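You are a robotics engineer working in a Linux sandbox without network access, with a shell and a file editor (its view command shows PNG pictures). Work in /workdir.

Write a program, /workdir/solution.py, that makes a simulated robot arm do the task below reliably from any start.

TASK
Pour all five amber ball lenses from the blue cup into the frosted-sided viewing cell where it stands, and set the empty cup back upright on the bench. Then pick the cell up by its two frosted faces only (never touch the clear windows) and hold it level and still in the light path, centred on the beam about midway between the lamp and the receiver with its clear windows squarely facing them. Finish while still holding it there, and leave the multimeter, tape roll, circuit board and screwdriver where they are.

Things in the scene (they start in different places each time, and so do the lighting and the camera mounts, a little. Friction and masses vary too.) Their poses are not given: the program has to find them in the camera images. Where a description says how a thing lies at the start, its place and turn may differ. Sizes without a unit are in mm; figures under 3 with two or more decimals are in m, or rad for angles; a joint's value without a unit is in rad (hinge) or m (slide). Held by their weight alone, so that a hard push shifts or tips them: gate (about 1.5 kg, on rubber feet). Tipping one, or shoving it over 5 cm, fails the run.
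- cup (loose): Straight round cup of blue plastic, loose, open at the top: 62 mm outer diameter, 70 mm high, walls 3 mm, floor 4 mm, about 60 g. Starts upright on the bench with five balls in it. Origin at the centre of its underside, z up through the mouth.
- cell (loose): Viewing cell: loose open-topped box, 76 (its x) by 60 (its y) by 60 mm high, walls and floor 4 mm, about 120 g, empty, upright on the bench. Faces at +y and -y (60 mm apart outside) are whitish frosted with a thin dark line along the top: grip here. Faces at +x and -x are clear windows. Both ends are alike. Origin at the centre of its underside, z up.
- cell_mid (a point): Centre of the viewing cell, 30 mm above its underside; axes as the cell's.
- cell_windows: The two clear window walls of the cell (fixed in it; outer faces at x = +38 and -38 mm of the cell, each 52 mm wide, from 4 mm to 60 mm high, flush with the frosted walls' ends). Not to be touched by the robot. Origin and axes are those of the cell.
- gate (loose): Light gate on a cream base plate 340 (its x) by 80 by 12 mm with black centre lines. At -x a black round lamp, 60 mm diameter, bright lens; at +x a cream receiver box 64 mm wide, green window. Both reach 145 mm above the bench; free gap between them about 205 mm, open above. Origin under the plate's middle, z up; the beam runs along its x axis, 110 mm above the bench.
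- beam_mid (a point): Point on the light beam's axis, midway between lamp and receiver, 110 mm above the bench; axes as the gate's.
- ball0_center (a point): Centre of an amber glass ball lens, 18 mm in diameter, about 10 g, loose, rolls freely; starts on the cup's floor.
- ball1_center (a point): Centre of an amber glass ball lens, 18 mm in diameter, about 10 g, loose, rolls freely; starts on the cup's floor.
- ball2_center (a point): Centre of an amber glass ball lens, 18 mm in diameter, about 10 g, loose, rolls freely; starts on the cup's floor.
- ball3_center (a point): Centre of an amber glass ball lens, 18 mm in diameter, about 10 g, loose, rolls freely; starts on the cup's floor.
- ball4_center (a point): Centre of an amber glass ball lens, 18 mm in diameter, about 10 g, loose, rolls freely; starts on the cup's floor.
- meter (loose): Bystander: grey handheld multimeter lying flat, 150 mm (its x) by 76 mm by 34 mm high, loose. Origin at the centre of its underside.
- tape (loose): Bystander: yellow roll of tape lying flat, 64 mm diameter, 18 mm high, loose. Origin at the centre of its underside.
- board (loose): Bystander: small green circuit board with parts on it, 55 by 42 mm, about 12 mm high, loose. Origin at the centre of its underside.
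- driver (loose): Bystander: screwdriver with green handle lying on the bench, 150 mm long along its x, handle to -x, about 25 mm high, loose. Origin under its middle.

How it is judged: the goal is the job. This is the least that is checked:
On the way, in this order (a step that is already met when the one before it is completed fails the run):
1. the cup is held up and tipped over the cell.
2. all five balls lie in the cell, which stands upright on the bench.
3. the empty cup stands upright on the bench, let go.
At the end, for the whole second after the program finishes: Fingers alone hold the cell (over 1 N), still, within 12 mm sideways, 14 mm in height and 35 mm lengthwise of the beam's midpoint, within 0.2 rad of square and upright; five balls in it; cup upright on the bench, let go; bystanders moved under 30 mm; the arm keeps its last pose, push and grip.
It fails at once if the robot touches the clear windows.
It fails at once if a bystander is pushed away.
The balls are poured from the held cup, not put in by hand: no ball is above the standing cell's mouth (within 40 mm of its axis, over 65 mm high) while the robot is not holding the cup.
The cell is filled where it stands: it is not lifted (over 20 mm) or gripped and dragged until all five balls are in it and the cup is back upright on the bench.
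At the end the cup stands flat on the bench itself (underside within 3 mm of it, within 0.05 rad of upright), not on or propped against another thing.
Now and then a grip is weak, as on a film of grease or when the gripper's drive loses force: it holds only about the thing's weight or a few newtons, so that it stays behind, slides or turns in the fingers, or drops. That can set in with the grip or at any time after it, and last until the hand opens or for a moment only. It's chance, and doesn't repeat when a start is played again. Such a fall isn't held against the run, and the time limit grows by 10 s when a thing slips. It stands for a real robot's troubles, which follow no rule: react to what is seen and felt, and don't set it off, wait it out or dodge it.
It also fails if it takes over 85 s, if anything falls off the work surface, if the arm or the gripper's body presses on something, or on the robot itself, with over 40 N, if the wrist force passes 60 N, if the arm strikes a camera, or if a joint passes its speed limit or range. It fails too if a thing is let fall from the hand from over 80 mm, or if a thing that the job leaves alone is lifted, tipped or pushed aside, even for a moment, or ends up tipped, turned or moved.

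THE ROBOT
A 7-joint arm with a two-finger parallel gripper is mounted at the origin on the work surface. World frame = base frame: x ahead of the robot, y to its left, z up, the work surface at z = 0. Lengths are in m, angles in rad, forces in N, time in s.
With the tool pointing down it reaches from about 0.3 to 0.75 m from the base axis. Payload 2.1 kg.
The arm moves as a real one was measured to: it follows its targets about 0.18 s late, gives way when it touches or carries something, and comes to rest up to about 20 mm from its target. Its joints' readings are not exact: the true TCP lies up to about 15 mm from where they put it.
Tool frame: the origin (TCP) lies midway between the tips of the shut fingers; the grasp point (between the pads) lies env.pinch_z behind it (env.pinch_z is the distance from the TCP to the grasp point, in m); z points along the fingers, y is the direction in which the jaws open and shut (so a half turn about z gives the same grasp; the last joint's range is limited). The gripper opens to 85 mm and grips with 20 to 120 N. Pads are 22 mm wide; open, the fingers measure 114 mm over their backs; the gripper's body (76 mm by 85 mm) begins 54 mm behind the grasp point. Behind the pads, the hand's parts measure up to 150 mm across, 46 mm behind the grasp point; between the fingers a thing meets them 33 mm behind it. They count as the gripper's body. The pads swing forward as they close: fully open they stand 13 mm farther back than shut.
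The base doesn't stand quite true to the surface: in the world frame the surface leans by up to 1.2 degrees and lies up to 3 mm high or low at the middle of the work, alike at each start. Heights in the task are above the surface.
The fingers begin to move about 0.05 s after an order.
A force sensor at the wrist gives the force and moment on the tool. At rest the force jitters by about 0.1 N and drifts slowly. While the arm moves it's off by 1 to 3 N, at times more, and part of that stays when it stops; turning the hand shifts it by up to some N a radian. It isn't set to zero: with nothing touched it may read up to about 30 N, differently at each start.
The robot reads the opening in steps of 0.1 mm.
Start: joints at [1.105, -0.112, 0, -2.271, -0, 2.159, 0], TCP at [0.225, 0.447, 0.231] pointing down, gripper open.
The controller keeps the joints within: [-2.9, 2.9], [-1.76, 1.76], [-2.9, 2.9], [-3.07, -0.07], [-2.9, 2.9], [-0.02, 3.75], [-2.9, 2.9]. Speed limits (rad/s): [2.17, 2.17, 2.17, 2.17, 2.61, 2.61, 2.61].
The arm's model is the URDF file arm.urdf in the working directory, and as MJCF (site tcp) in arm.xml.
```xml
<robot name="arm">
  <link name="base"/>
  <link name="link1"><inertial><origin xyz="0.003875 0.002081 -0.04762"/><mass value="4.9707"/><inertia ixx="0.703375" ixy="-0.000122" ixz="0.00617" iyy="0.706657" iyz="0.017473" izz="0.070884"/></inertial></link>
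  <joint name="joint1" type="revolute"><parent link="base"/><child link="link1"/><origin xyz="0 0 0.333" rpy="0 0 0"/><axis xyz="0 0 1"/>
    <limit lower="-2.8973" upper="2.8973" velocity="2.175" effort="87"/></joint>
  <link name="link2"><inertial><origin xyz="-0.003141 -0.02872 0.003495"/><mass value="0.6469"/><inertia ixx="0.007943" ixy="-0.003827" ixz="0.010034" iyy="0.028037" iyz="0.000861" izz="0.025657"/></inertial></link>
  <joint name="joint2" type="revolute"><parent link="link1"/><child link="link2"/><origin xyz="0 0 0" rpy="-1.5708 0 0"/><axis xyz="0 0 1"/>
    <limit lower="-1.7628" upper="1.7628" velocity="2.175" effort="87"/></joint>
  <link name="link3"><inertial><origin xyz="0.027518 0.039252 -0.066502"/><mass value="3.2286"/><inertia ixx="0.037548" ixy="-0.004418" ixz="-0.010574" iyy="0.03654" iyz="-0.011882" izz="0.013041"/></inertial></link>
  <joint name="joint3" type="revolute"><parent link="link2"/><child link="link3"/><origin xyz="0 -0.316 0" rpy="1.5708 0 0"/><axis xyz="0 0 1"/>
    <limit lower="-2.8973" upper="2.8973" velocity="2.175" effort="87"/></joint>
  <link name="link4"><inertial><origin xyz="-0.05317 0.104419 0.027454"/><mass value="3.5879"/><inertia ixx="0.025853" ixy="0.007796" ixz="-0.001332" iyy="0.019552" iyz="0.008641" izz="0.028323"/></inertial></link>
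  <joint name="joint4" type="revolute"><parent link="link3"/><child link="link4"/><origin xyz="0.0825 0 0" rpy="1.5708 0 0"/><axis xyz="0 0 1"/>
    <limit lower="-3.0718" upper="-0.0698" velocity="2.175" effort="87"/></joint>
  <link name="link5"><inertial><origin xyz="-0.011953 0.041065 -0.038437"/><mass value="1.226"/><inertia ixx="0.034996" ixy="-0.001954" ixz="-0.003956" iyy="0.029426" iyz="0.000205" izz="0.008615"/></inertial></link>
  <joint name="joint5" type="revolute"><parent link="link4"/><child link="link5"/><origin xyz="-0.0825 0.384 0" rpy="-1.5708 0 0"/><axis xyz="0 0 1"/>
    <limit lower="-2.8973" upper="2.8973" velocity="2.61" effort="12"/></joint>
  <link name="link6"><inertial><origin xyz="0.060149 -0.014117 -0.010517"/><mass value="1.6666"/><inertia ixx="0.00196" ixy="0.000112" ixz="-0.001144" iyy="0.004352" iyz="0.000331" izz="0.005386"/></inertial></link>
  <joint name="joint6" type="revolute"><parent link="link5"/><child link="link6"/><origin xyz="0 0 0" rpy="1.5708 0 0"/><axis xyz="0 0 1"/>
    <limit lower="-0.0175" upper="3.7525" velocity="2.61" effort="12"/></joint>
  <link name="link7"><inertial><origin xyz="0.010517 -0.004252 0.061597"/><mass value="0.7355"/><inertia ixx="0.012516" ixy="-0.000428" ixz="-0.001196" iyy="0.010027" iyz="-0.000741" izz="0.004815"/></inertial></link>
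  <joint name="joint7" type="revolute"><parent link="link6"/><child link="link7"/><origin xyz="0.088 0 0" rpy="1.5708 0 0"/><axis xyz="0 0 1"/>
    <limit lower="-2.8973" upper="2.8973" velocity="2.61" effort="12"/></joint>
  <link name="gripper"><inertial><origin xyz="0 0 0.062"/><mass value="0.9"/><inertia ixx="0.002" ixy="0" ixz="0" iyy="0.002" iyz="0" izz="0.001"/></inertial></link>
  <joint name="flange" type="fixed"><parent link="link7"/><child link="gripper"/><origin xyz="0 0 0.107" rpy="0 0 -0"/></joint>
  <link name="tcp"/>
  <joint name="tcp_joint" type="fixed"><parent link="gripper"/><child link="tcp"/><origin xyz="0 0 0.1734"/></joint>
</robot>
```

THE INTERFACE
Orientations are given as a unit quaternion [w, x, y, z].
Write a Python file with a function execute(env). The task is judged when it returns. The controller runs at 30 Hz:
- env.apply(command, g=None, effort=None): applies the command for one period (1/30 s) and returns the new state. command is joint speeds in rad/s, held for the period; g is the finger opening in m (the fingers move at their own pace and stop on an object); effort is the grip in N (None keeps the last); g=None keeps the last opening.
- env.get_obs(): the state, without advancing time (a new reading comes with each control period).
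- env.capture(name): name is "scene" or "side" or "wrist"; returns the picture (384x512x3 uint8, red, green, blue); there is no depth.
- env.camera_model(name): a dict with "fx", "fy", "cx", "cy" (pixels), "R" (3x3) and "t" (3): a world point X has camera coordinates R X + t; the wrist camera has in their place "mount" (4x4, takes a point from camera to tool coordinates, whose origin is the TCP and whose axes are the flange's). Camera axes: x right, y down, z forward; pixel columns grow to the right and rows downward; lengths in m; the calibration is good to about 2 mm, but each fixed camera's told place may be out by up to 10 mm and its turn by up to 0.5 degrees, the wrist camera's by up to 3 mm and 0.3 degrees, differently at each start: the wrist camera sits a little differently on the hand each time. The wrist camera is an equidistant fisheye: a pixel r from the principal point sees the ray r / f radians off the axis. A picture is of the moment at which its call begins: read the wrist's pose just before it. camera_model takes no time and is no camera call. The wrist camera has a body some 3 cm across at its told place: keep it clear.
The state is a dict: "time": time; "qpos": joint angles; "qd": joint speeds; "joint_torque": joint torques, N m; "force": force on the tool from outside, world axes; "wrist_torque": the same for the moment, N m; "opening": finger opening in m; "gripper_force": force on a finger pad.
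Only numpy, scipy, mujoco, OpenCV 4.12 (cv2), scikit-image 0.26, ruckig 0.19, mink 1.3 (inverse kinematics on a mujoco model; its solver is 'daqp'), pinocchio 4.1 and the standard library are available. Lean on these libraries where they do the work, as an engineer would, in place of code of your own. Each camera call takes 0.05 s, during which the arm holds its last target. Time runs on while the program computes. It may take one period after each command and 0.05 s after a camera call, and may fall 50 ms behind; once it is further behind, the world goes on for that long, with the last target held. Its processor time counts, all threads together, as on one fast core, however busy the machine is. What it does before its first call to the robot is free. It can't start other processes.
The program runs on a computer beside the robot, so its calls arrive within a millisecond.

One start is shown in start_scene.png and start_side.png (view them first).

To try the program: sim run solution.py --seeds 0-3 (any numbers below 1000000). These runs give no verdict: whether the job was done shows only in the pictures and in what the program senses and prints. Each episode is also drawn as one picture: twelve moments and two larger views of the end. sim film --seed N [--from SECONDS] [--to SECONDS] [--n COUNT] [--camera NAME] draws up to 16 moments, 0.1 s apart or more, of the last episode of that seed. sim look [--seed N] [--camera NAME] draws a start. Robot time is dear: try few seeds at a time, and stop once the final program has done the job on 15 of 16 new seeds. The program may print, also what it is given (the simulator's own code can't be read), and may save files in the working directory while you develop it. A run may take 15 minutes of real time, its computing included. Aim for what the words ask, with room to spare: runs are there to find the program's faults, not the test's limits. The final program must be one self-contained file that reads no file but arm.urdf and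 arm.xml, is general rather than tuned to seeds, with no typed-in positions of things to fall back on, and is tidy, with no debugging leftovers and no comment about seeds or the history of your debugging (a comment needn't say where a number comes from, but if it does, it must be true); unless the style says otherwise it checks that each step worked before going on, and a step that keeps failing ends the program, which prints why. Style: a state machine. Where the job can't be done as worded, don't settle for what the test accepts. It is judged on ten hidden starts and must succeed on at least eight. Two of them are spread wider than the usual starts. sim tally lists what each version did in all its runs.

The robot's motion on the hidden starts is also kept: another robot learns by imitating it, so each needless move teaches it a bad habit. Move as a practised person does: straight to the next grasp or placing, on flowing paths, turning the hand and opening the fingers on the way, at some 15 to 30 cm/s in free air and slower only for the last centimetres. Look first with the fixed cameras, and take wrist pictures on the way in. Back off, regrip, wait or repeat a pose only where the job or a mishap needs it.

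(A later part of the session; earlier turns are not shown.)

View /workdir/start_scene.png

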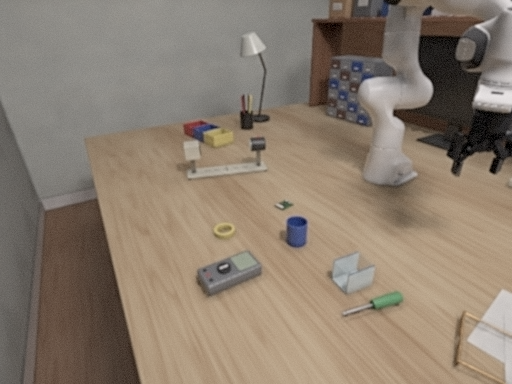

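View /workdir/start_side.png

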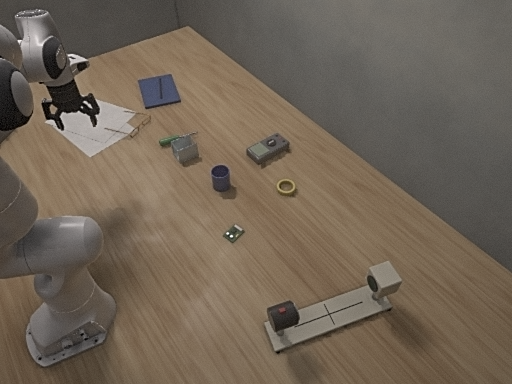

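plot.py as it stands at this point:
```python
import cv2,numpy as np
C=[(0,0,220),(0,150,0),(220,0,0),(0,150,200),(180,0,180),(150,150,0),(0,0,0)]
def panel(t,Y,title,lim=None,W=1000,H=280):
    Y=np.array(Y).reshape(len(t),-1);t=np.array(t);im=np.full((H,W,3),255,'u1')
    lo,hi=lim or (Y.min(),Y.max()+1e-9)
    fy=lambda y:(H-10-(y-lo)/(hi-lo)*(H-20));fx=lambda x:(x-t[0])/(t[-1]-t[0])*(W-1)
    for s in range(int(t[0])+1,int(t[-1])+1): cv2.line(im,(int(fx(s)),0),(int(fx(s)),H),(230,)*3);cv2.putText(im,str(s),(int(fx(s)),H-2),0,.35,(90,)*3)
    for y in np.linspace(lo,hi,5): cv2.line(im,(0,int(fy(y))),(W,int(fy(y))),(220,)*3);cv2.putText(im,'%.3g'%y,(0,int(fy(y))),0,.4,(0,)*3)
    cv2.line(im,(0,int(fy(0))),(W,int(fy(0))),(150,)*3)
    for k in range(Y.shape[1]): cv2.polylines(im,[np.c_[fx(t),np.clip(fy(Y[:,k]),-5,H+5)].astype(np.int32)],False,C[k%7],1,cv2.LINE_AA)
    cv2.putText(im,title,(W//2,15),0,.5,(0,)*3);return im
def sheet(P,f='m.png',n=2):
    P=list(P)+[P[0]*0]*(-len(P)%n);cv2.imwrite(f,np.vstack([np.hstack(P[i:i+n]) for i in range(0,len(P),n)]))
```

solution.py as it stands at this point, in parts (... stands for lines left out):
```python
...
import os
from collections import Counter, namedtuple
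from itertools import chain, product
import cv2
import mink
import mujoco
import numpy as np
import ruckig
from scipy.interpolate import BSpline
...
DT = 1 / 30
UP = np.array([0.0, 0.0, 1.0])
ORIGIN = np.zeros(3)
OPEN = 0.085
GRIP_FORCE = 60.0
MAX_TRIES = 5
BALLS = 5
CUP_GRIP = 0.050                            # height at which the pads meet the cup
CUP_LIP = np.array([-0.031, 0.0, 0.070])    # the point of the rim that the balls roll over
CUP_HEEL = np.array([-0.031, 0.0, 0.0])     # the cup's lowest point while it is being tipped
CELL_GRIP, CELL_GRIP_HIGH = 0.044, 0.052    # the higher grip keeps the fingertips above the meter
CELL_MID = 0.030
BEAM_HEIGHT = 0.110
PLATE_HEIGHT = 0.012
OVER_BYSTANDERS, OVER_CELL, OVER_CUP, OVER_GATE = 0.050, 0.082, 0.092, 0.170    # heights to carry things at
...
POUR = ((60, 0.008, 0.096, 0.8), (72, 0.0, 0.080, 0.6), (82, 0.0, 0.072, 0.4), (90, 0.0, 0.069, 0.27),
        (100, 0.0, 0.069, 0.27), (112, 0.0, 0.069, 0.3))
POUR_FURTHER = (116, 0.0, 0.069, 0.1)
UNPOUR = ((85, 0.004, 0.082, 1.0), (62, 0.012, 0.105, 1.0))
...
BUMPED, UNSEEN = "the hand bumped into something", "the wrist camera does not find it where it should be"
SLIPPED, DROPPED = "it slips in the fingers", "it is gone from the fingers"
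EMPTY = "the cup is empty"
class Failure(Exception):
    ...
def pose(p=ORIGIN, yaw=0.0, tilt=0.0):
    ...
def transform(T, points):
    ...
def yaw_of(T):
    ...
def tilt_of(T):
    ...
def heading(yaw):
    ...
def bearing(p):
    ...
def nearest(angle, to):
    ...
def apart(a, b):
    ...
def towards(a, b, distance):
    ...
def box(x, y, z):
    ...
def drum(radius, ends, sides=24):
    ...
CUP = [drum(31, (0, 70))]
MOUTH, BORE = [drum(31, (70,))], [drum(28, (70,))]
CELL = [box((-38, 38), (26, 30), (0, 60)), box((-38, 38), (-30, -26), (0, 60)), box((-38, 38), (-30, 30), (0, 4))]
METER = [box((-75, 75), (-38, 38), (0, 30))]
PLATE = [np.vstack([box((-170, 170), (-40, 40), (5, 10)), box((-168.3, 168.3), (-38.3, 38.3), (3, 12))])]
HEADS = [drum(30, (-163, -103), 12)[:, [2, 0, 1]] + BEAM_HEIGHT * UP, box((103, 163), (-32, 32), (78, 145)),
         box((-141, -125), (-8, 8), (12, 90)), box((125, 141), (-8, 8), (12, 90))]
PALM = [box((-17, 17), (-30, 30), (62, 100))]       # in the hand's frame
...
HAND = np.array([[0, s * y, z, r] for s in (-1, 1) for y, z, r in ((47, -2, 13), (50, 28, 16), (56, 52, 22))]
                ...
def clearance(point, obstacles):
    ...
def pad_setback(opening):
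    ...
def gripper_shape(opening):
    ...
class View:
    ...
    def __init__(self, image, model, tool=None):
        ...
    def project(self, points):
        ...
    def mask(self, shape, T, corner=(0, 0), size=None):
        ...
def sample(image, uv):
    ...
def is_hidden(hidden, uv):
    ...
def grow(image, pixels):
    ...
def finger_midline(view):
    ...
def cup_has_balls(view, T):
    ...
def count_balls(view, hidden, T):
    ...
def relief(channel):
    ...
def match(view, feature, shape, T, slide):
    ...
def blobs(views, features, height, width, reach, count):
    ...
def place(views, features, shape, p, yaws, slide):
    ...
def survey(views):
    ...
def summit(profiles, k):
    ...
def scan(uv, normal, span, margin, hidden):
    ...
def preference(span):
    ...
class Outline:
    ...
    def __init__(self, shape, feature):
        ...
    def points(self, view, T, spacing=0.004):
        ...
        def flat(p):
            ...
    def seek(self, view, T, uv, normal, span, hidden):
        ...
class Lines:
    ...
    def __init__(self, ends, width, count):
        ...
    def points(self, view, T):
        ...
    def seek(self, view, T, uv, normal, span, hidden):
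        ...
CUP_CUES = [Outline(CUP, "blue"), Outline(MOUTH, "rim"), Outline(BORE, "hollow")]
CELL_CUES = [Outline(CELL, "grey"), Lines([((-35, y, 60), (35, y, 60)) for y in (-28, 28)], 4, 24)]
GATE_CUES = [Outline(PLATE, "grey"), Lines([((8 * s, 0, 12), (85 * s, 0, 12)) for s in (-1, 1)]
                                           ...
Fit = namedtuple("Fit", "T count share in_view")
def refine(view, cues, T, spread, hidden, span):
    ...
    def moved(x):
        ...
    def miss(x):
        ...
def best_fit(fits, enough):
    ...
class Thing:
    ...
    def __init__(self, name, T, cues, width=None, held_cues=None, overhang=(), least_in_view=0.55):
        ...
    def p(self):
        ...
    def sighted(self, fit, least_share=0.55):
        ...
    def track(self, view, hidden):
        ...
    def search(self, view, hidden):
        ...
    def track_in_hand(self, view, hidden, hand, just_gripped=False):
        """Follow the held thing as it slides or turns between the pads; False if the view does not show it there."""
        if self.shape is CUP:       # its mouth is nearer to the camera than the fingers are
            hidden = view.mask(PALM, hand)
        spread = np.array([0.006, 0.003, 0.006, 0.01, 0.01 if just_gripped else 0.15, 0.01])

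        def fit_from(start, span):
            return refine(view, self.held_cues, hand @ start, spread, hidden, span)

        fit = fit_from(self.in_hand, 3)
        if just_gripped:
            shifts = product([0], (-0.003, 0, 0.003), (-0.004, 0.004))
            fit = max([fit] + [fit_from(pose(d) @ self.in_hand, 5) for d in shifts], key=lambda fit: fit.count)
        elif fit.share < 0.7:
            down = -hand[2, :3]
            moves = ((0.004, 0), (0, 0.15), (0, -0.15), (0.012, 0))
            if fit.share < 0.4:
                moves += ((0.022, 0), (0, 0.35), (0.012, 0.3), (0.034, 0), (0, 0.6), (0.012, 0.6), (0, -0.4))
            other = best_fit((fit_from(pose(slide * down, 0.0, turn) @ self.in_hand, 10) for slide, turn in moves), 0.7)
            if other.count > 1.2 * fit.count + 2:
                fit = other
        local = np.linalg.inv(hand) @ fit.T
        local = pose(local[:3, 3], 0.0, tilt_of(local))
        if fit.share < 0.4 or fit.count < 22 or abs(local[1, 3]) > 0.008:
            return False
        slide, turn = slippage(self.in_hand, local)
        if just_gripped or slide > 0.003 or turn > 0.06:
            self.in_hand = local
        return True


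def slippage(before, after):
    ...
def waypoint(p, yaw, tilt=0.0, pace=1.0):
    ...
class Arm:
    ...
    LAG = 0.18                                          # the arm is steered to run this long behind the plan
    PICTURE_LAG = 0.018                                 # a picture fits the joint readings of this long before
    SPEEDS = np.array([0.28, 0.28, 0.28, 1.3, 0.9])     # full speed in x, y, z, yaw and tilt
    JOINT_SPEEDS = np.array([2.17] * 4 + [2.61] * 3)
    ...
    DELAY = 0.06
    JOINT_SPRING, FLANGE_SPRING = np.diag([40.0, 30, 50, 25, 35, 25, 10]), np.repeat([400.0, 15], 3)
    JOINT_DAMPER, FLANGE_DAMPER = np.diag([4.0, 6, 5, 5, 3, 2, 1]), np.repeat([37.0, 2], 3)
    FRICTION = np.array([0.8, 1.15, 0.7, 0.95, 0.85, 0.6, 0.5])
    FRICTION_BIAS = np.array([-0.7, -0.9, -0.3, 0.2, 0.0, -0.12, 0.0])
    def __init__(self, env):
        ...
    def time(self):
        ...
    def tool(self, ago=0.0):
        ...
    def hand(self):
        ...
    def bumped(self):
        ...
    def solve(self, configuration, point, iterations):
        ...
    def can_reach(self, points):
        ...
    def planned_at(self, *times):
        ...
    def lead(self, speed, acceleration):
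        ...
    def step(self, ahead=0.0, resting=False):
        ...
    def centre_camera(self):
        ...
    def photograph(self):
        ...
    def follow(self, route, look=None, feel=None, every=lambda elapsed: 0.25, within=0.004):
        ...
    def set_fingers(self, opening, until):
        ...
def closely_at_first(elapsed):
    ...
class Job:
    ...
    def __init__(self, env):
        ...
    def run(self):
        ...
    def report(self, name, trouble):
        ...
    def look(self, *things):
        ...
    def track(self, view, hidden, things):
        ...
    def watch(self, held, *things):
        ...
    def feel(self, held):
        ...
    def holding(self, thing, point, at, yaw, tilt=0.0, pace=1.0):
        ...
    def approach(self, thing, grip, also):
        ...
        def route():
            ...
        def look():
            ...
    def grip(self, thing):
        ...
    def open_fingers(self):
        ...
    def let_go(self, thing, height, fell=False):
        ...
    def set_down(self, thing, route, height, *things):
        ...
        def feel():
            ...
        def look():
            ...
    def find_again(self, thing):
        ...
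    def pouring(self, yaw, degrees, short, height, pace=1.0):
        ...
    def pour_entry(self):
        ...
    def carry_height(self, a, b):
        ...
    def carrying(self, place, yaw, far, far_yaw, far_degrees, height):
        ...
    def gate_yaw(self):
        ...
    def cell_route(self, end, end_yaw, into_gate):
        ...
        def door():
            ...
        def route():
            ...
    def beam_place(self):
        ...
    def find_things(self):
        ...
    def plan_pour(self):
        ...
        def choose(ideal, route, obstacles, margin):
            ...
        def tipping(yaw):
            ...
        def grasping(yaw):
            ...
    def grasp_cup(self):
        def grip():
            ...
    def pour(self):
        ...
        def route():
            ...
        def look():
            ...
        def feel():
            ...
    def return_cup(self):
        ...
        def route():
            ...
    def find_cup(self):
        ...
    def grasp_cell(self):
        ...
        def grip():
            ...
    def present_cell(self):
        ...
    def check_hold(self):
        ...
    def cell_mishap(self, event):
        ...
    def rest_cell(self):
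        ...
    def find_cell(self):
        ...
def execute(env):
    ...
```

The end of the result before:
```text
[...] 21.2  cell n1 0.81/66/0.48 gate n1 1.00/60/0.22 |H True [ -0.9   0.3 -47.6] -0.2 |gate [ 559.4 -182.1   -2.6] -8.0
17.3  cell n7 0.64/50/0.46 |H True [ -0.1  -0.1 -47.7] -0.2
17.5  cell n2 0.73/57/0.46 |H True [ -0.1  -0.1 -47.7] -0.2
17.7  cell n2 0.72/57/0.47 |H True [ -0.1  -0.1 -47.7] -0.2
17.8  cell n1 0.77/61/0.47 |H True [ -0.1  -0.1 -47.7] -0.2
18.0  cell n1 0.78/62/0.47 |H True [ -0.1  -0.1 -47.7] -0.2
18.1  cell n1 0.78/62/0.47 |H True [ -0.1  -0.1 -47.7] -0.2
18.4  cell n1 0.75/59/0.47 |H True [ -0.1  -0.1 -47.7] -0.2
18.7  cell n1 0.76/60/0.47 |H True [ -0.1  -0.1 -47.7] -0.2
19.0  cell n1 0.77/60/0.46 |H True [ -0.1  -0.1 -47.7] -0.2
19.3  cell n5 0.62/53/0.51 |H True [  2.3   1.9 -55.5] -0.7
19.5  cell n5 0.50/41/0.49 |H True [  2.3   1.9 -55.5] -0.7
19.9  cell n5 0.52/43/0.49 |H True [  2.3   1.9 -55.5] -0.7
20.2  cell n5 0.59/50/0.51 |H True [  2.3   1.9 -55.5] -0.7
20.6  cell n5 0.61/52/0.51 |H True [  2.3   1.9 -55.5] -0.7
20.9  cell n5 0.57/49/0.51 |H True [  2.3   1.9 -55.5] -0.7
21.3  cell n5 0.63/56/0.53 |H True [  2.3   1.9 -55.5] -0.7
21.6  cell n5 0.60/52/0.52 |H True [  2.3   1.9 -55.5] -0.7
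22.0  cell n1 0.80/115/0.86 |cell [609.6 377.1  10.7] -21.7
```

```bash
cd /workdir && cat > nul.py <<'P'
import pickle,numpy as np,solution as S,glob,re,cv2
np.set_printoptions(precision=1,suppress=True,linewidth=170)
from plot import sheet
out=[]
for s in [4,5,6,7,8,9,10,11,12,13,14,15,16,17,18,19,20,21,101,102]:
    R=pickle.load(open('data/run%d.pkl'%s,'rb'));ref=None
    for x in R['pics']:
        ev=[e for e in x['ev'] if e[0]=='track_in_hand' and e[1]=='cell']
        if not ev: ref=None;continue
        v=S.View(x['im'],x['m'],x['tool']);hand=x['tool']@np.linalg.inv(np.diag([1.,-1,-1,1])@S.pose((.0187+S.pad_setback(.061))*S.UP))
        hid=v.mask(S.gripper_shape(min(x['o']['opening'],.085)),x['tool'])
        if ref is None:
            th=S.Thing('cell',np.eye(4),S.CELL_CUES,.06,S.CELL_CUES);th.in_hand=ev[0][5];th.track_in_hand(v,hid,hand,True);ref=th.in_hand;continue
        sp=np.array([.006,.003,.006,.01,.15,.01])
        f0=S.refine(v,S.CELL_CUES,hand@ref,sp,hid,3)
        if f0.share<.7:
            fs=[S.refine(v,S.CELL_CUES,hand@S.pose(a*-hand[2,:3],0,b)@ref,sp,hid,10) for a,b in((.004,0),(0,.15),(0,-.15),(.012,0))]
            f=max(fs,key=lambda f:f.count);l=np.linalg.inv(hand)@f.T;l0=np.linalg.inv(hand)@f0.T
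            print(s,'%.1f null %d %.2f'%(x['o']['time'],f0.count,f0.share),1000*(l0-ref)[:3,3],'alt %d %.2f'%(f.count,f.share),1000*(l-ref)[:3,3])
            if s==101 and 19.2<x['o']['time']<20:
                o=cv2.resize(x['im'][150:310,170:340,::-1],None,fx=4,fy=4)
                for U,c in((hand@ref,(0,255,0)),(f.T,(0,0,255))):
                    for cue in S.CELL_CUES:
                        for u in v.project(S.transform(U,cue.points(v,U)[0])): cv2.circle(o,tuple(np.round((u-[170,150])*4+1.5).astype(int)),2,c,-1)
                out.append(o)
sheet(out,'w.png',3)
P
python nul.py
```

View /workdir/w.png

```text
5 18.0 null 53 0.66 [-0.4 -0.  -0.2] alt 54 0.68 [-0.3 -0.  -0.6]
5 18.3 null 52 0.67 [-0.2  0.2 -0.5] alt 57 0.70 [-0.5  0.1 -0.7]
7 18.7 null 55 0.69 [ 0.3 -0.1 -0.4] alt 55 0.71 [ 0.3 -0.2 -0.4]
10 22.4 null 54 0.68 [ 0.2 -0.2 -0.2] alt 55 0.68 [ 0.3 -0.2 -0.4]
10 22.7 null 55 0.69 [ 0.1 -0.1 -0.6] alt 56 0.70 [ 0.1 -0.1 -0.8]
10 23.0 null 54 0.68 [ 0.1  0.1 -0.7] alt 57 0.71 [-0.   0.1 -0.7]
10 23.3 null 55 0.69 [ 0.2  0.1 -0.4] alt 53 0.66 [ 0.2  0.1 -0.3]
11 15.7 null 17 0.22 [-1.  -0.3 -0. ] alt 122 0.88 [  0.4   0.  -34.1]
11 16.0 null 20 0.26 [ 0.5 -0.4  0.8] alt 116 0.88 [  1.7  -0.4 -31.4]
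11 18.6 null 14 0.18 [-1.2 -0.1  0.6] alt 47 0.45 [ -3.6  -1.  -17.1]
11 19.0 null 20 0.26 [-0.7 -0.5 -0.1] alt 114 0.90 [  0.6  -0.5 -31.2]
11 19.3 null 24 0.32 [-1.4 -0.3 -1.6] alt 102 0.89 [  0.7  -0.1 -31.6]
11 23.7 null 52 0.68 [-0.1  0.1 -0.1] alt 52 0.69 [-0.1  0.1 -0.3]
12 21.3 null 15 0.19 [ 1.8 -0.3  0.6] alt 27 0.25 [ -3.2  -0.5 -12.6]
12 21.6 null 0 0.00 [ 0. -0.  0.] alt 0 0.00 [-0. -0. -4.]
13 25.8 null 54 0.69 [-0.1 -0.1 -0. ] alt 53 0.68 [-0.1 -0.1 -0.1]
14 17.2 null 54 0.69 [ 0.  -0.  -0.3] alt 59 0.78 [-0.1 -0.  -0.3]
15 20.5 null 52 0.64 [ 0.6  0.3 -0.8] alt 54 0.67 [ 0.5  0.3 -0.6]
15 20.6 null 56 0.69 [ 0.5  0.3 -0.8] alt 58 0.71 [ 0.7  0.3 -1.8]
15 20.8 null 52 0.64 [ 0.4  0.3 -0.9] alt 53 0.65 [ 0.3  0.3 -0.7]
15 20.9 null 55 0.68 [ 0.3  0.3 -0.9] alt 66 0.88 [-1.2 -1.7  5.9]
15 21.1 null 54 0.67 [ 0.5  0.3 -0.6] alt 57 0.70 [ 0.4  0.2 -0.5]
15 21.9 null 53 0.65 [ 0.6  0.2 -0.5] alt 55 0.66 [ 0.3  0.3 -2.1]
15 22.2 null 46 0.56 [ 0.3  0.3 -1. ] alt 50 0.60 [ 0.4  0.3 -2. ]
15 22.5 null 40 0.47 [ 0.4  0.  -4. ] alt 51 0.54 [  1.6  -0.  -10.1]
15 26.3 null 39 0.47 [ 0.5  0.3 -0.9] alt 41 0.49 [ 0.6  0.4 -1.4]
15 26.4 null 41 0.49 [ 0.5  0.4 -0.9] alt 42 0.50 [ 0.6  0.7 -2.7]
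15 26.6 null 48 0.58 [-0.2  0.3 -0.5] alt 43 0.51 [ 0.   0.6 -2.5]
15 26.7 null 53 0.64 [ 0.2  0.4 -1.2] alt 54 0.68 [-1.8 -1.7  5.3]
15 26.9 null 41 0.49 [ 0.5  0.4 -1.1] alt 53 0.68 [-1.9 -1.7  5.1]
15 27.1 null 48 0.58 [ 0.2  0.5 -1.8] alt 49 0.58 [ 0.3  0.5 -2.6]
15 27.6 null 46 0.55 [ 0.3  0.4 -1.9] alt 60 0.75 [-1.5 -1.8  5.6]
16 21.4 null 51 0.66 [ 0.6  0.  -1.6] alt 53 0.68 [-0.3  0.  -2.4]
17 19.3 null 51 0.65 [-0.5 -0.  -0.1] alt 51 0.64 [-0.6 -0.  -0.2]
19 18.8 null 54 0.68 [ 0.2 -0.1 -0.5] alt 55 0.69 [ 0.4  0.  -0.9]
20 20.4 null 55 0.70 [ 0.5 -0.1 -0.7] alt 56 0.71 [ 0.4 -0.1 -0.6]
21 20.4 null 52 0.65 [ 0.2  0.1 -0.4] alt 46 0.57 [-0.5 -0.  -1. ]
21 21.0 null 53 0.66 [ 0.2  0.2 -0.5] alt 59 0.74 [1.1 0.1 0.2]
101 17.5 null 51 0.65 [ 0.1 -0.   0.1] alt 58 0.74 [1.5 0.2 1.2]
101 19.3 null 42 0.53 [ 0.8  0.1 -0.2] alt 53 0.62 [ 2.4  2.  -7.5]
101 19.5 null 49 0.62 [ 0.4 -0.   0.4] alt 51 0.65 [ 0.4 -0.   0.4]
101 19.9 null 43 0.54 [0.6 0.1 0.3] alt 49 0.60 [ 0.6  0.2 -0.5]
101 23.2 null 52 0.68 [ 0.2 -0.   0.3] alt 51 0.67 [ 0.2 -0.   0.1]
101 23.4 null 52 0.68 [ 0.4 -0.   0.3] alt 53 0.71 [ 1.6 -0.   1.8]
101 25.0 null 42 0.55 [ 1.   0.4 -1.8] alt 51 0.63 [ 2.4  2.1 -7.8]
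101 25.2 null 44 0.58 [ 0.6 -0.1  0.5] alt 46 0.61 [ 0.6 -0.   0.2]
101 25.5 null 46 0.61 [0.4 0.1 0.6] alt 49 0.56 [ 2.4 -1.7 -9.4]
101 26.4 null 44 0.59 [ 0.8 -0.1  0.7] alt 46 0.61 [ 1.  -0.   0.7]
101 26.7 null 41 0.55 [1.1 0.  0.7] alt 43 0.57 [1.2 0.1 0.5]
102 20.2 null 56 0.69 [ 0.5 -0.3 -0.4] alt 58 0.71 [ 0.5 -0.3 -0.5]
```

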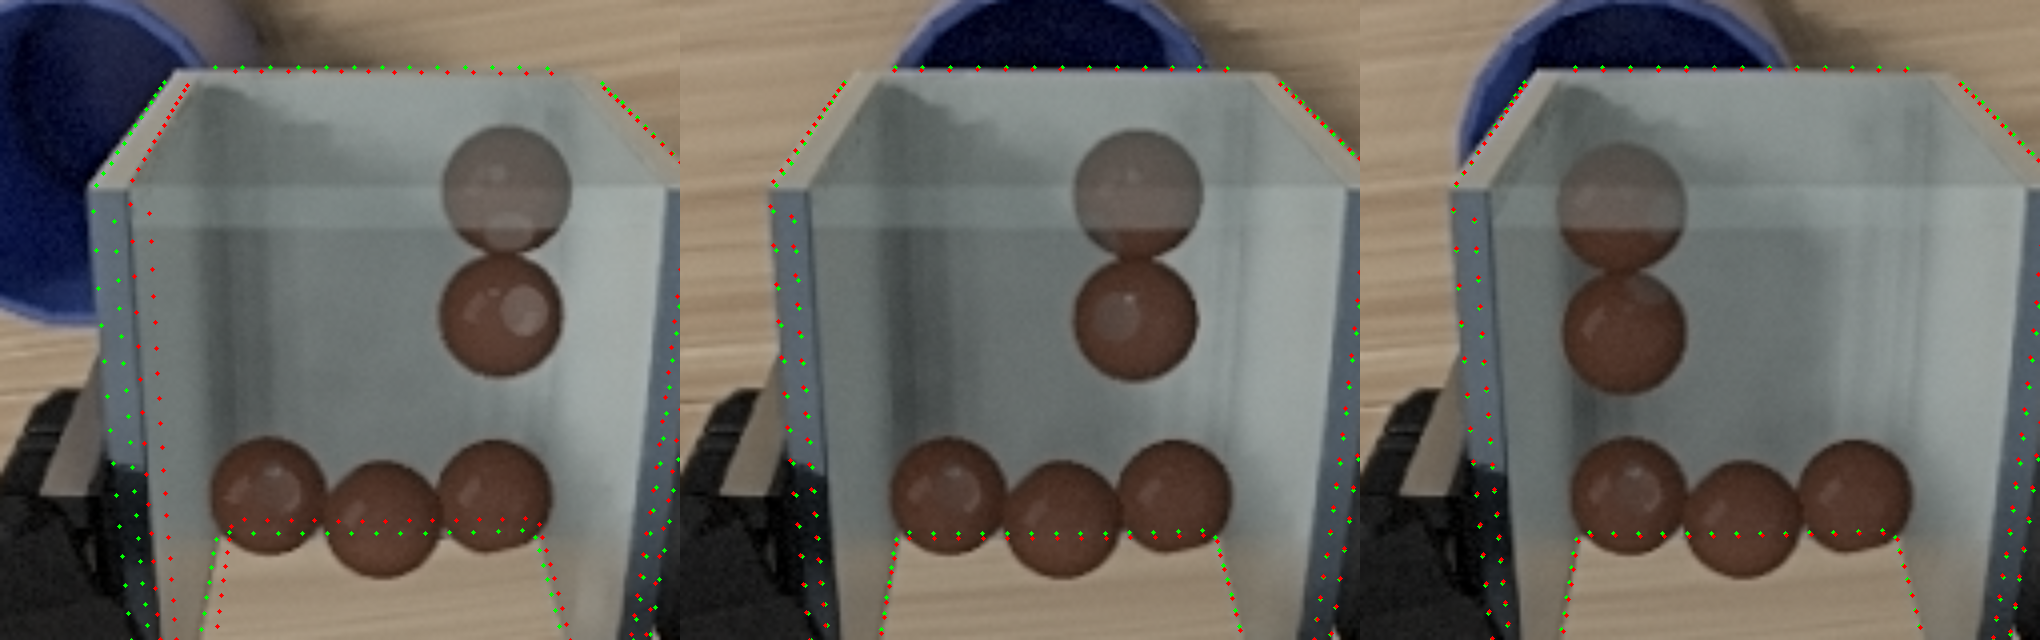

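```bash
cd /workdir && python - <<'P'
s=open('solution.py').read()
def r(a,b):
    global s
    assert s.count(a)==1,a
    s=s.replace(a,b)
r('''        spread = np.array([0.006, 0.003, 0.006, 0.01, 0.01 if just_gripped else 0.15, 0.01])
''','''        sideways, turning = (0.001, 0.01) if just_gripped else (0.00005, 0.15)      # the pads leave no play sideways
        spread = np.array([0.006, sideways, 0.006, 0.001, turning, 0.001])
''')
r('''            shifts = product([0], (-0.003, 0, 0.003), (-0.004, 0.004))
            fit = max([fit] + [fit_from(pose(d) @ self.in_hand, 5) for d in shifts], key=lambda fit: fit.count)
''','''            others = [fit_from(pose(z * UP) @ self.in_hand, 5) for z in (-0.004, 0.0, 0.004)]
            fit = max([fit] + others, key=lambda fit: fit.count)
''')
r("other.count > 1.2 * fit.count + 2","other.count > 1.3 * fit.count + 2")
r("if fit.share < 0.4 or fit.count < 22 or abs(local[1, 3]) > 0.008:","if fit.share < 0.4 or fit.count < 22:")
open('solution.py','w').write(s)
P
cat > rep2.py <<'P'
import pickle,numpy as np,solution as S
np.set_printoptions(precision=1,suppress=True,linewidth=170)
H=np.linalg.inv(np.diag([1.,-1,-1,1])@S.pose((.0187+S.pad_setback(.061))*S.UP))
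r0=S.refine;last=[]
def rf(*a): f=r0(*a);last.append(f);return f
S.refine=rf
for s in [4,5,6,7,8,9,10,11,12,13,14,15,16,17,18,19,20,21,101,102]:
    R=pickle.load(open('data/run%d.pkl'%s,'rb'));th=None;m=None;rows=[]
    for x in R['pics']:
        if x['n']!='wrist': continue
        if m is None: m=dict(x['m'],mount=S.pose((0,-S.finger_midline(S.View(x['im'],x['m'],np.eye(4))),0))@x['m']['mount'])
        ev=[e for e in x['ev'] if e[0]=='track_in_hand']
        if not ev: th=None;continue
        v=S.View(x['im'],m,x['tool']);hand=x['tool']@H;hid=v.mask(S.gripper_shape(min(x['o']['opening'],.085)),x['tool']);last.clear()
        if th is None:
            n=ev[0][1];th=S.Thing(n,np.eye(4),*((S.CUP_CUES,.062,S.CUP_CUES[1:]) if n=='cup' else (S.CELL_CUES,.06,S.CELL_CUES)))
            th.in_hand=ev[0][3][1].copy();th.in_hand[1,3]=0;p0=th.in_hand;ok=th.track_in_hand(v,hid,hand,True);g=th.in_hand
            row=dict(n=n,g=str(1000*(g-p0)[:3,3]),sh=[],ev=[] if ok else ['nogrip']);rows.append(row);continue
        b=th.in_hand;ok=th.track_in_hand(v,hid,hand);row['sh'].append(last[0].share)
        if not ok or th.in_hand is not b: a,t=S.slippage(g,th.in_hand);row['ev'].append('%.1f:%s'%(x['o']['time'],'%.0fmm/%.2f'%(1000*a,t) if ok else 'X'))
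    for r in rows: print(s,r['n'],r['g'],'%.2f/%.2f'%(min(r['sh'] or [0]),np.median(r['sh'] or [0])),*r['ev'])
P
python rep2.py
```

```text
4 cup [-1.3  0.3  0.2] 0.65/0.77
4 cell [0.1 0.  1.5] 0.69/0.89
5 cup [-1.2  0.6 -0.7] 0.80/0.83
5 cell [0.7 0.2 0.6] 0.60/0.85
6 cup [-0.9  0.3 -0.3] 0.77/0.85
6 cell [ 0.3 -0.4  0.6] 0.69/0.75
7 cup [-1.6 -0.1 -0.5] 0.73/0.84
7 cell [-0.  -0.4  1.9] 0.70/0.87
8 cup [-2.5 -0.2  0.9] 0.54/0.62 6.1:1mm/0.06 8.1:3mm/0.00
8 cell [-0.1 -0.   1.5] 0.73/0.81
9 cup [-0.9  0.5  0.7] 0.66/0.78
9 cell [-0.3 -0.1  1.7] 0.71/0.87
10 cup [-1.1  0.6  0.2] 0.55/0.85 4.5:4mm/0.00
10 cup [-1.1  0.4  0.1] 0.75/0.84
10 cell [-0.2 -0.1 -0.1] 0.66/0.86
11 cup [-1.   0.7 -0.9] 0.70/0.80
11 cell [-0.1  0.4  2.1] 0.22/0.68 15.7:34mm/0.02
11 cell [0.3 0.4 1.6] 0.23/0.77 18.4:8mm/0.02 18.6:37mm/0.03 19.0:34mm/0.04
11 cell [0.3 0.4 1.3] 0.63/0.91
12 cup [-1.8  0.1 -1.5] 0.57/0.72
12 cell [-0.2  0.4  1.5] 0.00/0.78 21.3:45mm/0.06 21.6:X
13 cup [-0.6  0.5  0.3] 0.11/0.86 5.1:X
13 cup [-0.7  0.6 -0.5] 0.69/0.81
13 cell [0.  0.1 0.5] 0.65/0.81
14 cup [-1.   0.2 -0.9] 0.47/0.81 8.3:4mm/0.02
14 cell [-0.2 -0.   0.7] 0.71/0.78
15 cup [-1.1  0.5 -1.4] 0.49/0.65 4.3:1mm/0.06 4.6:6mm/0.03
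15 cup [ 1.3 -0.3 -5.1] 0.52/0.75 8.2:5mm/0.00
15 cell [ 0.2 -0.2  1.1] 0.52/0.74
15 cell [-0.  -0.1  0.6] 0.44/0.65
16 cup [-0.6  0.8  0.4] 0.70/0.78
16 cell [ 0.4 -0.3  1.1] 0.70/0.77 17.7:6mm/0.04
16 cell [-0.  -0.3  1.8] 0.59/0.78
17 cup [-0.6  0.7 -0.7] 0.76/0.84
17 cell [1.2 0.3 0.6] 0.60/0.91
18 cup [-0.6 -0.3 -4.9] 0.42/0.58 5.7:0mm/0.06 7.8:3mm/0.02 8.0:6mm/0.02
18 cell [-0.  -0.   1.5] 0.71/0.79
19 cup [-1.   0.5 -0.7] 0.67/0.80
19 cell [-0.   0.3  0.4] 0.69/0.81
20 cup [-0.4  0.3 -2.5] 0.24/0.75 4.4:8mm/0.02
20 cup [-0.2  0.3 -1.6] 0.64/0.75
20 cell [ 0.1 -0.3  0.1] 0.71/0.84
21 cup [ 0.7 -0.  -1.6] 0.78/0.85
21 cell [ 0.  -0.1 -0.6] 0.62/0.79
101 cup [-1.   0.3 -0.9] 0.68/0.81
101 cell [-0.2 -0.2 -0.7] 0.54/0.74
101 cell [0.3 0.2 2.7] 0.51/0.65 25.0:4mm/0.01
102 cup [-1.   0.  -1.6] 0.70/0.80
102 cell [0.2 0.3 0.5] 0.61/0.80
```

```bash
cd /workdir && cat > rep3.py <<'P'
import pickle,numpy as np,solution as S,cv2,sys
from plot import sheet
np.set_printoptions(precision=1,suppress=True,linewidth=170)
H=np.linalg.inv(np.diag([1.,-1,-1,1])@S.pose((.0187+S.pad_setback(.061))*S.UP))
r0=S.refine;last=[]
def rf(*a): f=r0(*a);last.append(f);return f
S.refine=rf;out=[]
for s in [18,8,14]:
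    R=pickle.load(open('data/run%d.pkl'%s,'rb'));th=None;m=None;k=0
    for x in R['pics']:
        if x['n']!='wrist': continue
        if m is None: m=dict(x['m'],mount=S.pose((0,-S.finger_midline(S.View(x['im'],x['m'],np.eye(4))),0))@x['m']['mount'])
        ev=[e for e in x['ev'] if e[0]=='track_in_hand' and e[1]=='cup']
        if not ev or x['o']['time']>8.6: th=None;continue
        v=S.View(x['im'],m,x['tool']);hand=x['tool']@H;last.clear();j=th is None
        if j:
            th=S.Thing('cup',np.eye(4),S.CUP_CUES,.062,S.CUP_CUES[1:]);th.in_hand=ev[0][3][1].copy();th.in_hand[1,3]=0;p0=th.in_hand
        th.track_in_hand(v,None,hand,j)
        print(s,'%.1f'%x['o']['time'],*['%d%s'%(f.count,1000*(S.transform(np.linalg.inv(hand)@f.T,.07*S.UP)-S.transform(p0,.07*S.UP))) for f in last[:5]])
        if k in(0,8,15):
            o=cv2.resize(x['im'][170:330,180:350,::-1],None,fx=3.5,fy=3.5)
            for U,c in((hand@p0,(0,255,0)),(hand@th.in_hand,(0,0,255))):
                for cue in th.held_cues:
                    for u in v.project(S.transform(U,cue.points(v,U)[0])): cv2.circle(o,tuple(np.round((u-[180,170])*3.5+1.2).astype(int)),2,c,-1)
            out.append(o)
        k+=1
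sheet(out,'w.png',3)
P
python rep3.py
```

View /workdir/w.png

```text
18 3.4 22[ 0.6 -0.2 -0.4] 49[-0.6 -0.3 -4.9] 26[-0.  -0.7  1. ] 30[-0.1 -0.3  2.3]
18 3.7 54[-0.5 -0.3 -4.9] 46[ 0.1 -0.3 -5.3] 47[ 0.6 -0.3 -4.9] 50[-1.2 -0.3 -7.9] 30[ 1.7 -0.3 -5.9]
18 3.8 54[-0.6 -0.3 -4.9] 50[ 0.2 -0.3 -5.2] 46[ 0.5 -0.3 -4.6] 47[-1.2 -0.3 -8.1] 40[ 1.5 -0.3 -6.6]
18 4.0 54[-0.5 -0.3 -5.1] 47[ 0.1 -0.3 -5.3] 47[ 0.6 -0.3 -4.6] 50[-1.2 -0.3 -8. ] 22[ 5.4 -0.3 -9.7]
18 4.1 53[-0.4 -0.3 -5.4] 47[ 0.3 -0.3 -5.5] 47[ 0.5 -0.3 -4.6] 44[-1.3 -0.3 -8. ] 33[ 1.6 -0.3 -5.7]
18 4.3 49[-0.5 -0.3 -4.8] 49[ 0.4 -0.3 -5.4] 42[ 1.1 -0.3 -3.6] 46[-1.1 -0.3 -7.8] 22[ 3.3 -0.3 -6.5]
18 4.6 50[-0.4 -0.3 -5.1] 52[-0.1 -0.3 -4.9] 52[-0.4 -0.3  1.7] 48[-3.8 -0.3 -2.5] 49[ 0.3 -0.3 -5.3]
18 4.9 43[-1.  -0.3 -4.7] 46[-1.1 -0.3 -5.4] 52[-1.5 -0.3  2.3] 40[-4.  -0.3 -4.3] 47[ 0.5 -0.4 -8.3]
18 5.2 45[-0.5 -0.3 -4.6] 49[-2.3 -0.3  0.6] 53[-2.5 -0.3  1.1] 42[-3.9 -0.3 -4.5] 39[-0.1 -0.4 -8.9]
18 5.5 39[-0.3 -0.3 -4.7] 42[ 0.2 -0.3 -4. ] 47[-2.8 -0.3  1.3] 34[-3.8 -0.3 -3.2] 24[ -0.9  -0.4 -13.4]
18 5.7 40[ 0.2 -0.3 -4. ] 29[-0.7 -0.3 -4.6] 47[-2.8 -0.3  1.7] 34[-4.4 -0.3 -6. ] 27[ -1.7  -0.4 -16.9]
18 6.0 40[ 0.1 -0.3 -3.8] 44[-2.8 -0.3  1.3] 44[ 0.1 -0.3  2.2] 50[-3.1 -0.3  1.8] 34[ -3.4  -0.3 -14.4]
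18 6.3 39[-0.1 -0.3 -3.5] 28[-2.9 -0.3 -0.2] 50[-0.7 -0.3  2.1] 52[-3.6 -0.3  2.3] 19[ -4.6  -0.3 -16.9]
18 6.6 44[-0.  -0.3 -3.6] 32[-2.6 -0.3 -0.6] 49[-1.1 -0.3  2.3] 49[-3.5 -0.3  1.9] 22[ -6.3  -0.3 -14.2]
18 6.9 40[ 0.3 -0.3 -4.1] 36[-3.7 -0.3  0.9] 46[-1.1 -0.3  2.3] 52[-3.4 -0.3  1.7] 15[ -6.5  -0.3 -12.9]
18 7.2 41[ 0.1 -0.3 -3.8] 34[-3.8 -0.3  1.1] 49[-1.  -0.3  2.1] 54[-3.3 -0.3  1.6] 22[ -6.6  -0.3 -15.9]
18 7.5 47[-0.5 -0.3 -2.9] 35[-2.5 -0.3 -1. ] 51[-0.9 -0.3  1.9] 56[-3.1 -0.3  1.6] 17[ -8.9  -0.3 -12.8]
18 7.8 54[-1.4 -0.3 -1.4] 47[-3.4 -0.3  0.5] 54[-0.5 -0.3  1.2] 68[-2.8 -0.3  0.7]
18 8.0 68[-2.7 -0.3  0.8]
18 8.4 69[-2.9 -0.3  1. ]
8 3.5 54[-2.2 -0.3  0.9] 56[-2.3 -0.3  0.2] 58[-2.4 -0.2  0.9] 29[-1.6 -0.2  4.8]
8 3.8 59[-2.  -0.2  0.4] 61[-1.8 -0.2  0.6] 49[-1.3 -0.2  5.1] 50[-3.6 -0.2 -2.8] 23[ 4.5 -0.2 -3.6]
8 3.9 58[-2.  -0.2  0.6] 58[-1.9 -0.2  0.6] 49[-1.2 -0.2  4.9] 52[-4.1 -0.2 -2.3] 24[ 7.4 -0.2 -4.4]
8 4.0 58[-1.9 -0.2  0.4] 58[-1.9 -0.2  0.5] 50[-1.3 -0.2  4.9] 46[-3.2 -0.2 -3.8] 23[ 5.9 -0.2 -3.3]
8 4.2 61[-2.  -0.2  0.6] 58[-1.8 -0.2  0.8] 49[-1.1 -0.2  5. ] 49[-3.3 -0.2 -3.1] 22[ 7.4 -0.2 -4.9]
8 4.3 57[-2.  -0.2  0.7] 63[-1.8 -0.2  0.6] 49[-1.3 -0.2  4.7] 46[-3.1 -0.2 -3.2] 23[ 3.7 -0.2 -1.8]
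8 4.7 58[-2.  -0.2  0.5] 60[-2.  -0.2  0.6] 53[-1.2 -0.2  4.8] 47[-5.6 -0.2 -0.7] 30[ 3.7 -0.2 -4.5]
8 5.0 54[-2.  -0.2  0.6] 59[-1.6 -0.2  0.6] 56[-1.4 -0.2  4.3] 55[-3.6 -0.2  1.5] 62[-1.3 -0.3  0.1]
8 5.3 56[-1.9 -0.2  0.5] 57[-1.7 -0.2  0.6] 54[-4.5 -0.2  5.5] 48[-5.1 -0.2  2.9] 60[-1.4 -0.3  0. ]
8 5.5 52[-1.9 -0.2  0.4] 57[-1.7 -0.2  0.5] 53[-4.6 -0.2  5.7] 43[-6.1 -0.2  0.6] 48[-2.2 -0.2 -3. ]
8 5.8 53[-1.8 -0.2  0.4] 49[-4.7 -0.2  5.1] 53[-4.5 -0.2  5.8] 43[-5.6 -0.2  2.6] 33[-2.8 -0.2 -7.4]
8 6.1 59[-1.5 -0.2  0.8] 57[-4.3 -0.2  5.1] 51[-2.7 -0.2  7.1] 42[-5.3 -0.2  3.6] 26[-4.5 -0.2 -9.3]
8 6.4 57[-1.5 -0.2  0.5] 43[-2.2 -0.2  0.9] 50[-2.1 -0.2  6. ] 55[-4.8 -0.2  5.3] 33[ -4.5  -0.2 -11. ]
8 6.7 53[-1.8 -0.2  0.7] 42[-2.5 -0.2  1. ] 46[-2.  -0.2  6.1] 51[-5.  -0.2  5.3] 21[ -4.8  -0.2 -13.3]
8 7.0 51[-1.7 -0.2  0.4] 35[-2.6 -0.2  1. ] 45[-0.8 -0.2  4.9] 46[-4.7 -0.2  4.7] 21[ -6.5  -0.2 -12.7]
8 7.2 51[-1.9 -0.2  0.8] 35[-3.  -0.2  1.4] 47[-0.9 -0.2  5.3] 38[-4.5 -0.2  1.9] 20[ -7.   -0.2 -10.7]
8 7.5 50[-1.6 -0.2  0.3] 38[-4.5 -0.2  1. ] 47[-0.8 -0.2  4.8] 42[-5.4 -0.2  2.5] 24[-8.2 -0.2 -7.1]
8 7.8 52[-2.7 -0.2  2.6] 41[-5.3 -0.2  1.2] 50[-2.  -0.2  5.9] 50[-5.4 -0.2  2.7] 20[-9.7 -0.2 -9.2]
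8 8.1 68[-3.7 -0.2  4.3]
8 8.4 71[-4.7 -0.2  5.8]
14 3.4 78[-1.1  0.2 -1. ] 74[-1.1  0.2 -1.3] 77[-1.1  0.2 -1. ] 62[-2.2 -0.5  3.9]
14 3.6 77[-1.5  0.2 -0.8]
14 3.8 76[-1.5  0.2 -0.8]
14 3.9 79[-1.6  0.2 -0.6]
14 4.1 77[-1.7  0.2 -0.6]
14 4.2 78[-1.6  0.2 -0.6]
14 4.5 76[-1.4  0.2 -1. ]
14 4.8 81[-1.4  0.2 -0.8]
14 5.1 81[-1.5  0.2 -0.7]
14 5.4 81[-1.3  0.2 -0.9]
14 5.7 79[-1.4  0.2 -0.7]
14 5.9 83[-1.6  0.2  0.4]
14 6.2 80[-1.7  0.2  0.6]
14 6.5 72[-1.4  0.2  0.2]
14 6.8 71[-1.6  0.2  0.4]
14 7.1 74[-1.9  0.2  0.8]
14 7.4 75[-1.6  0.2  0.1]
14 7.7 74[-1.5  0.2  0.1]
14 8.0 68[-1.4  0.2  0.1]
14 8.3 44[-2.2  0.2 -0.8] 63[-4.2  0.2 -3.6] 37[-1.8  0.2 -0.3] 66[-4.3  0.2 -3.4]
```

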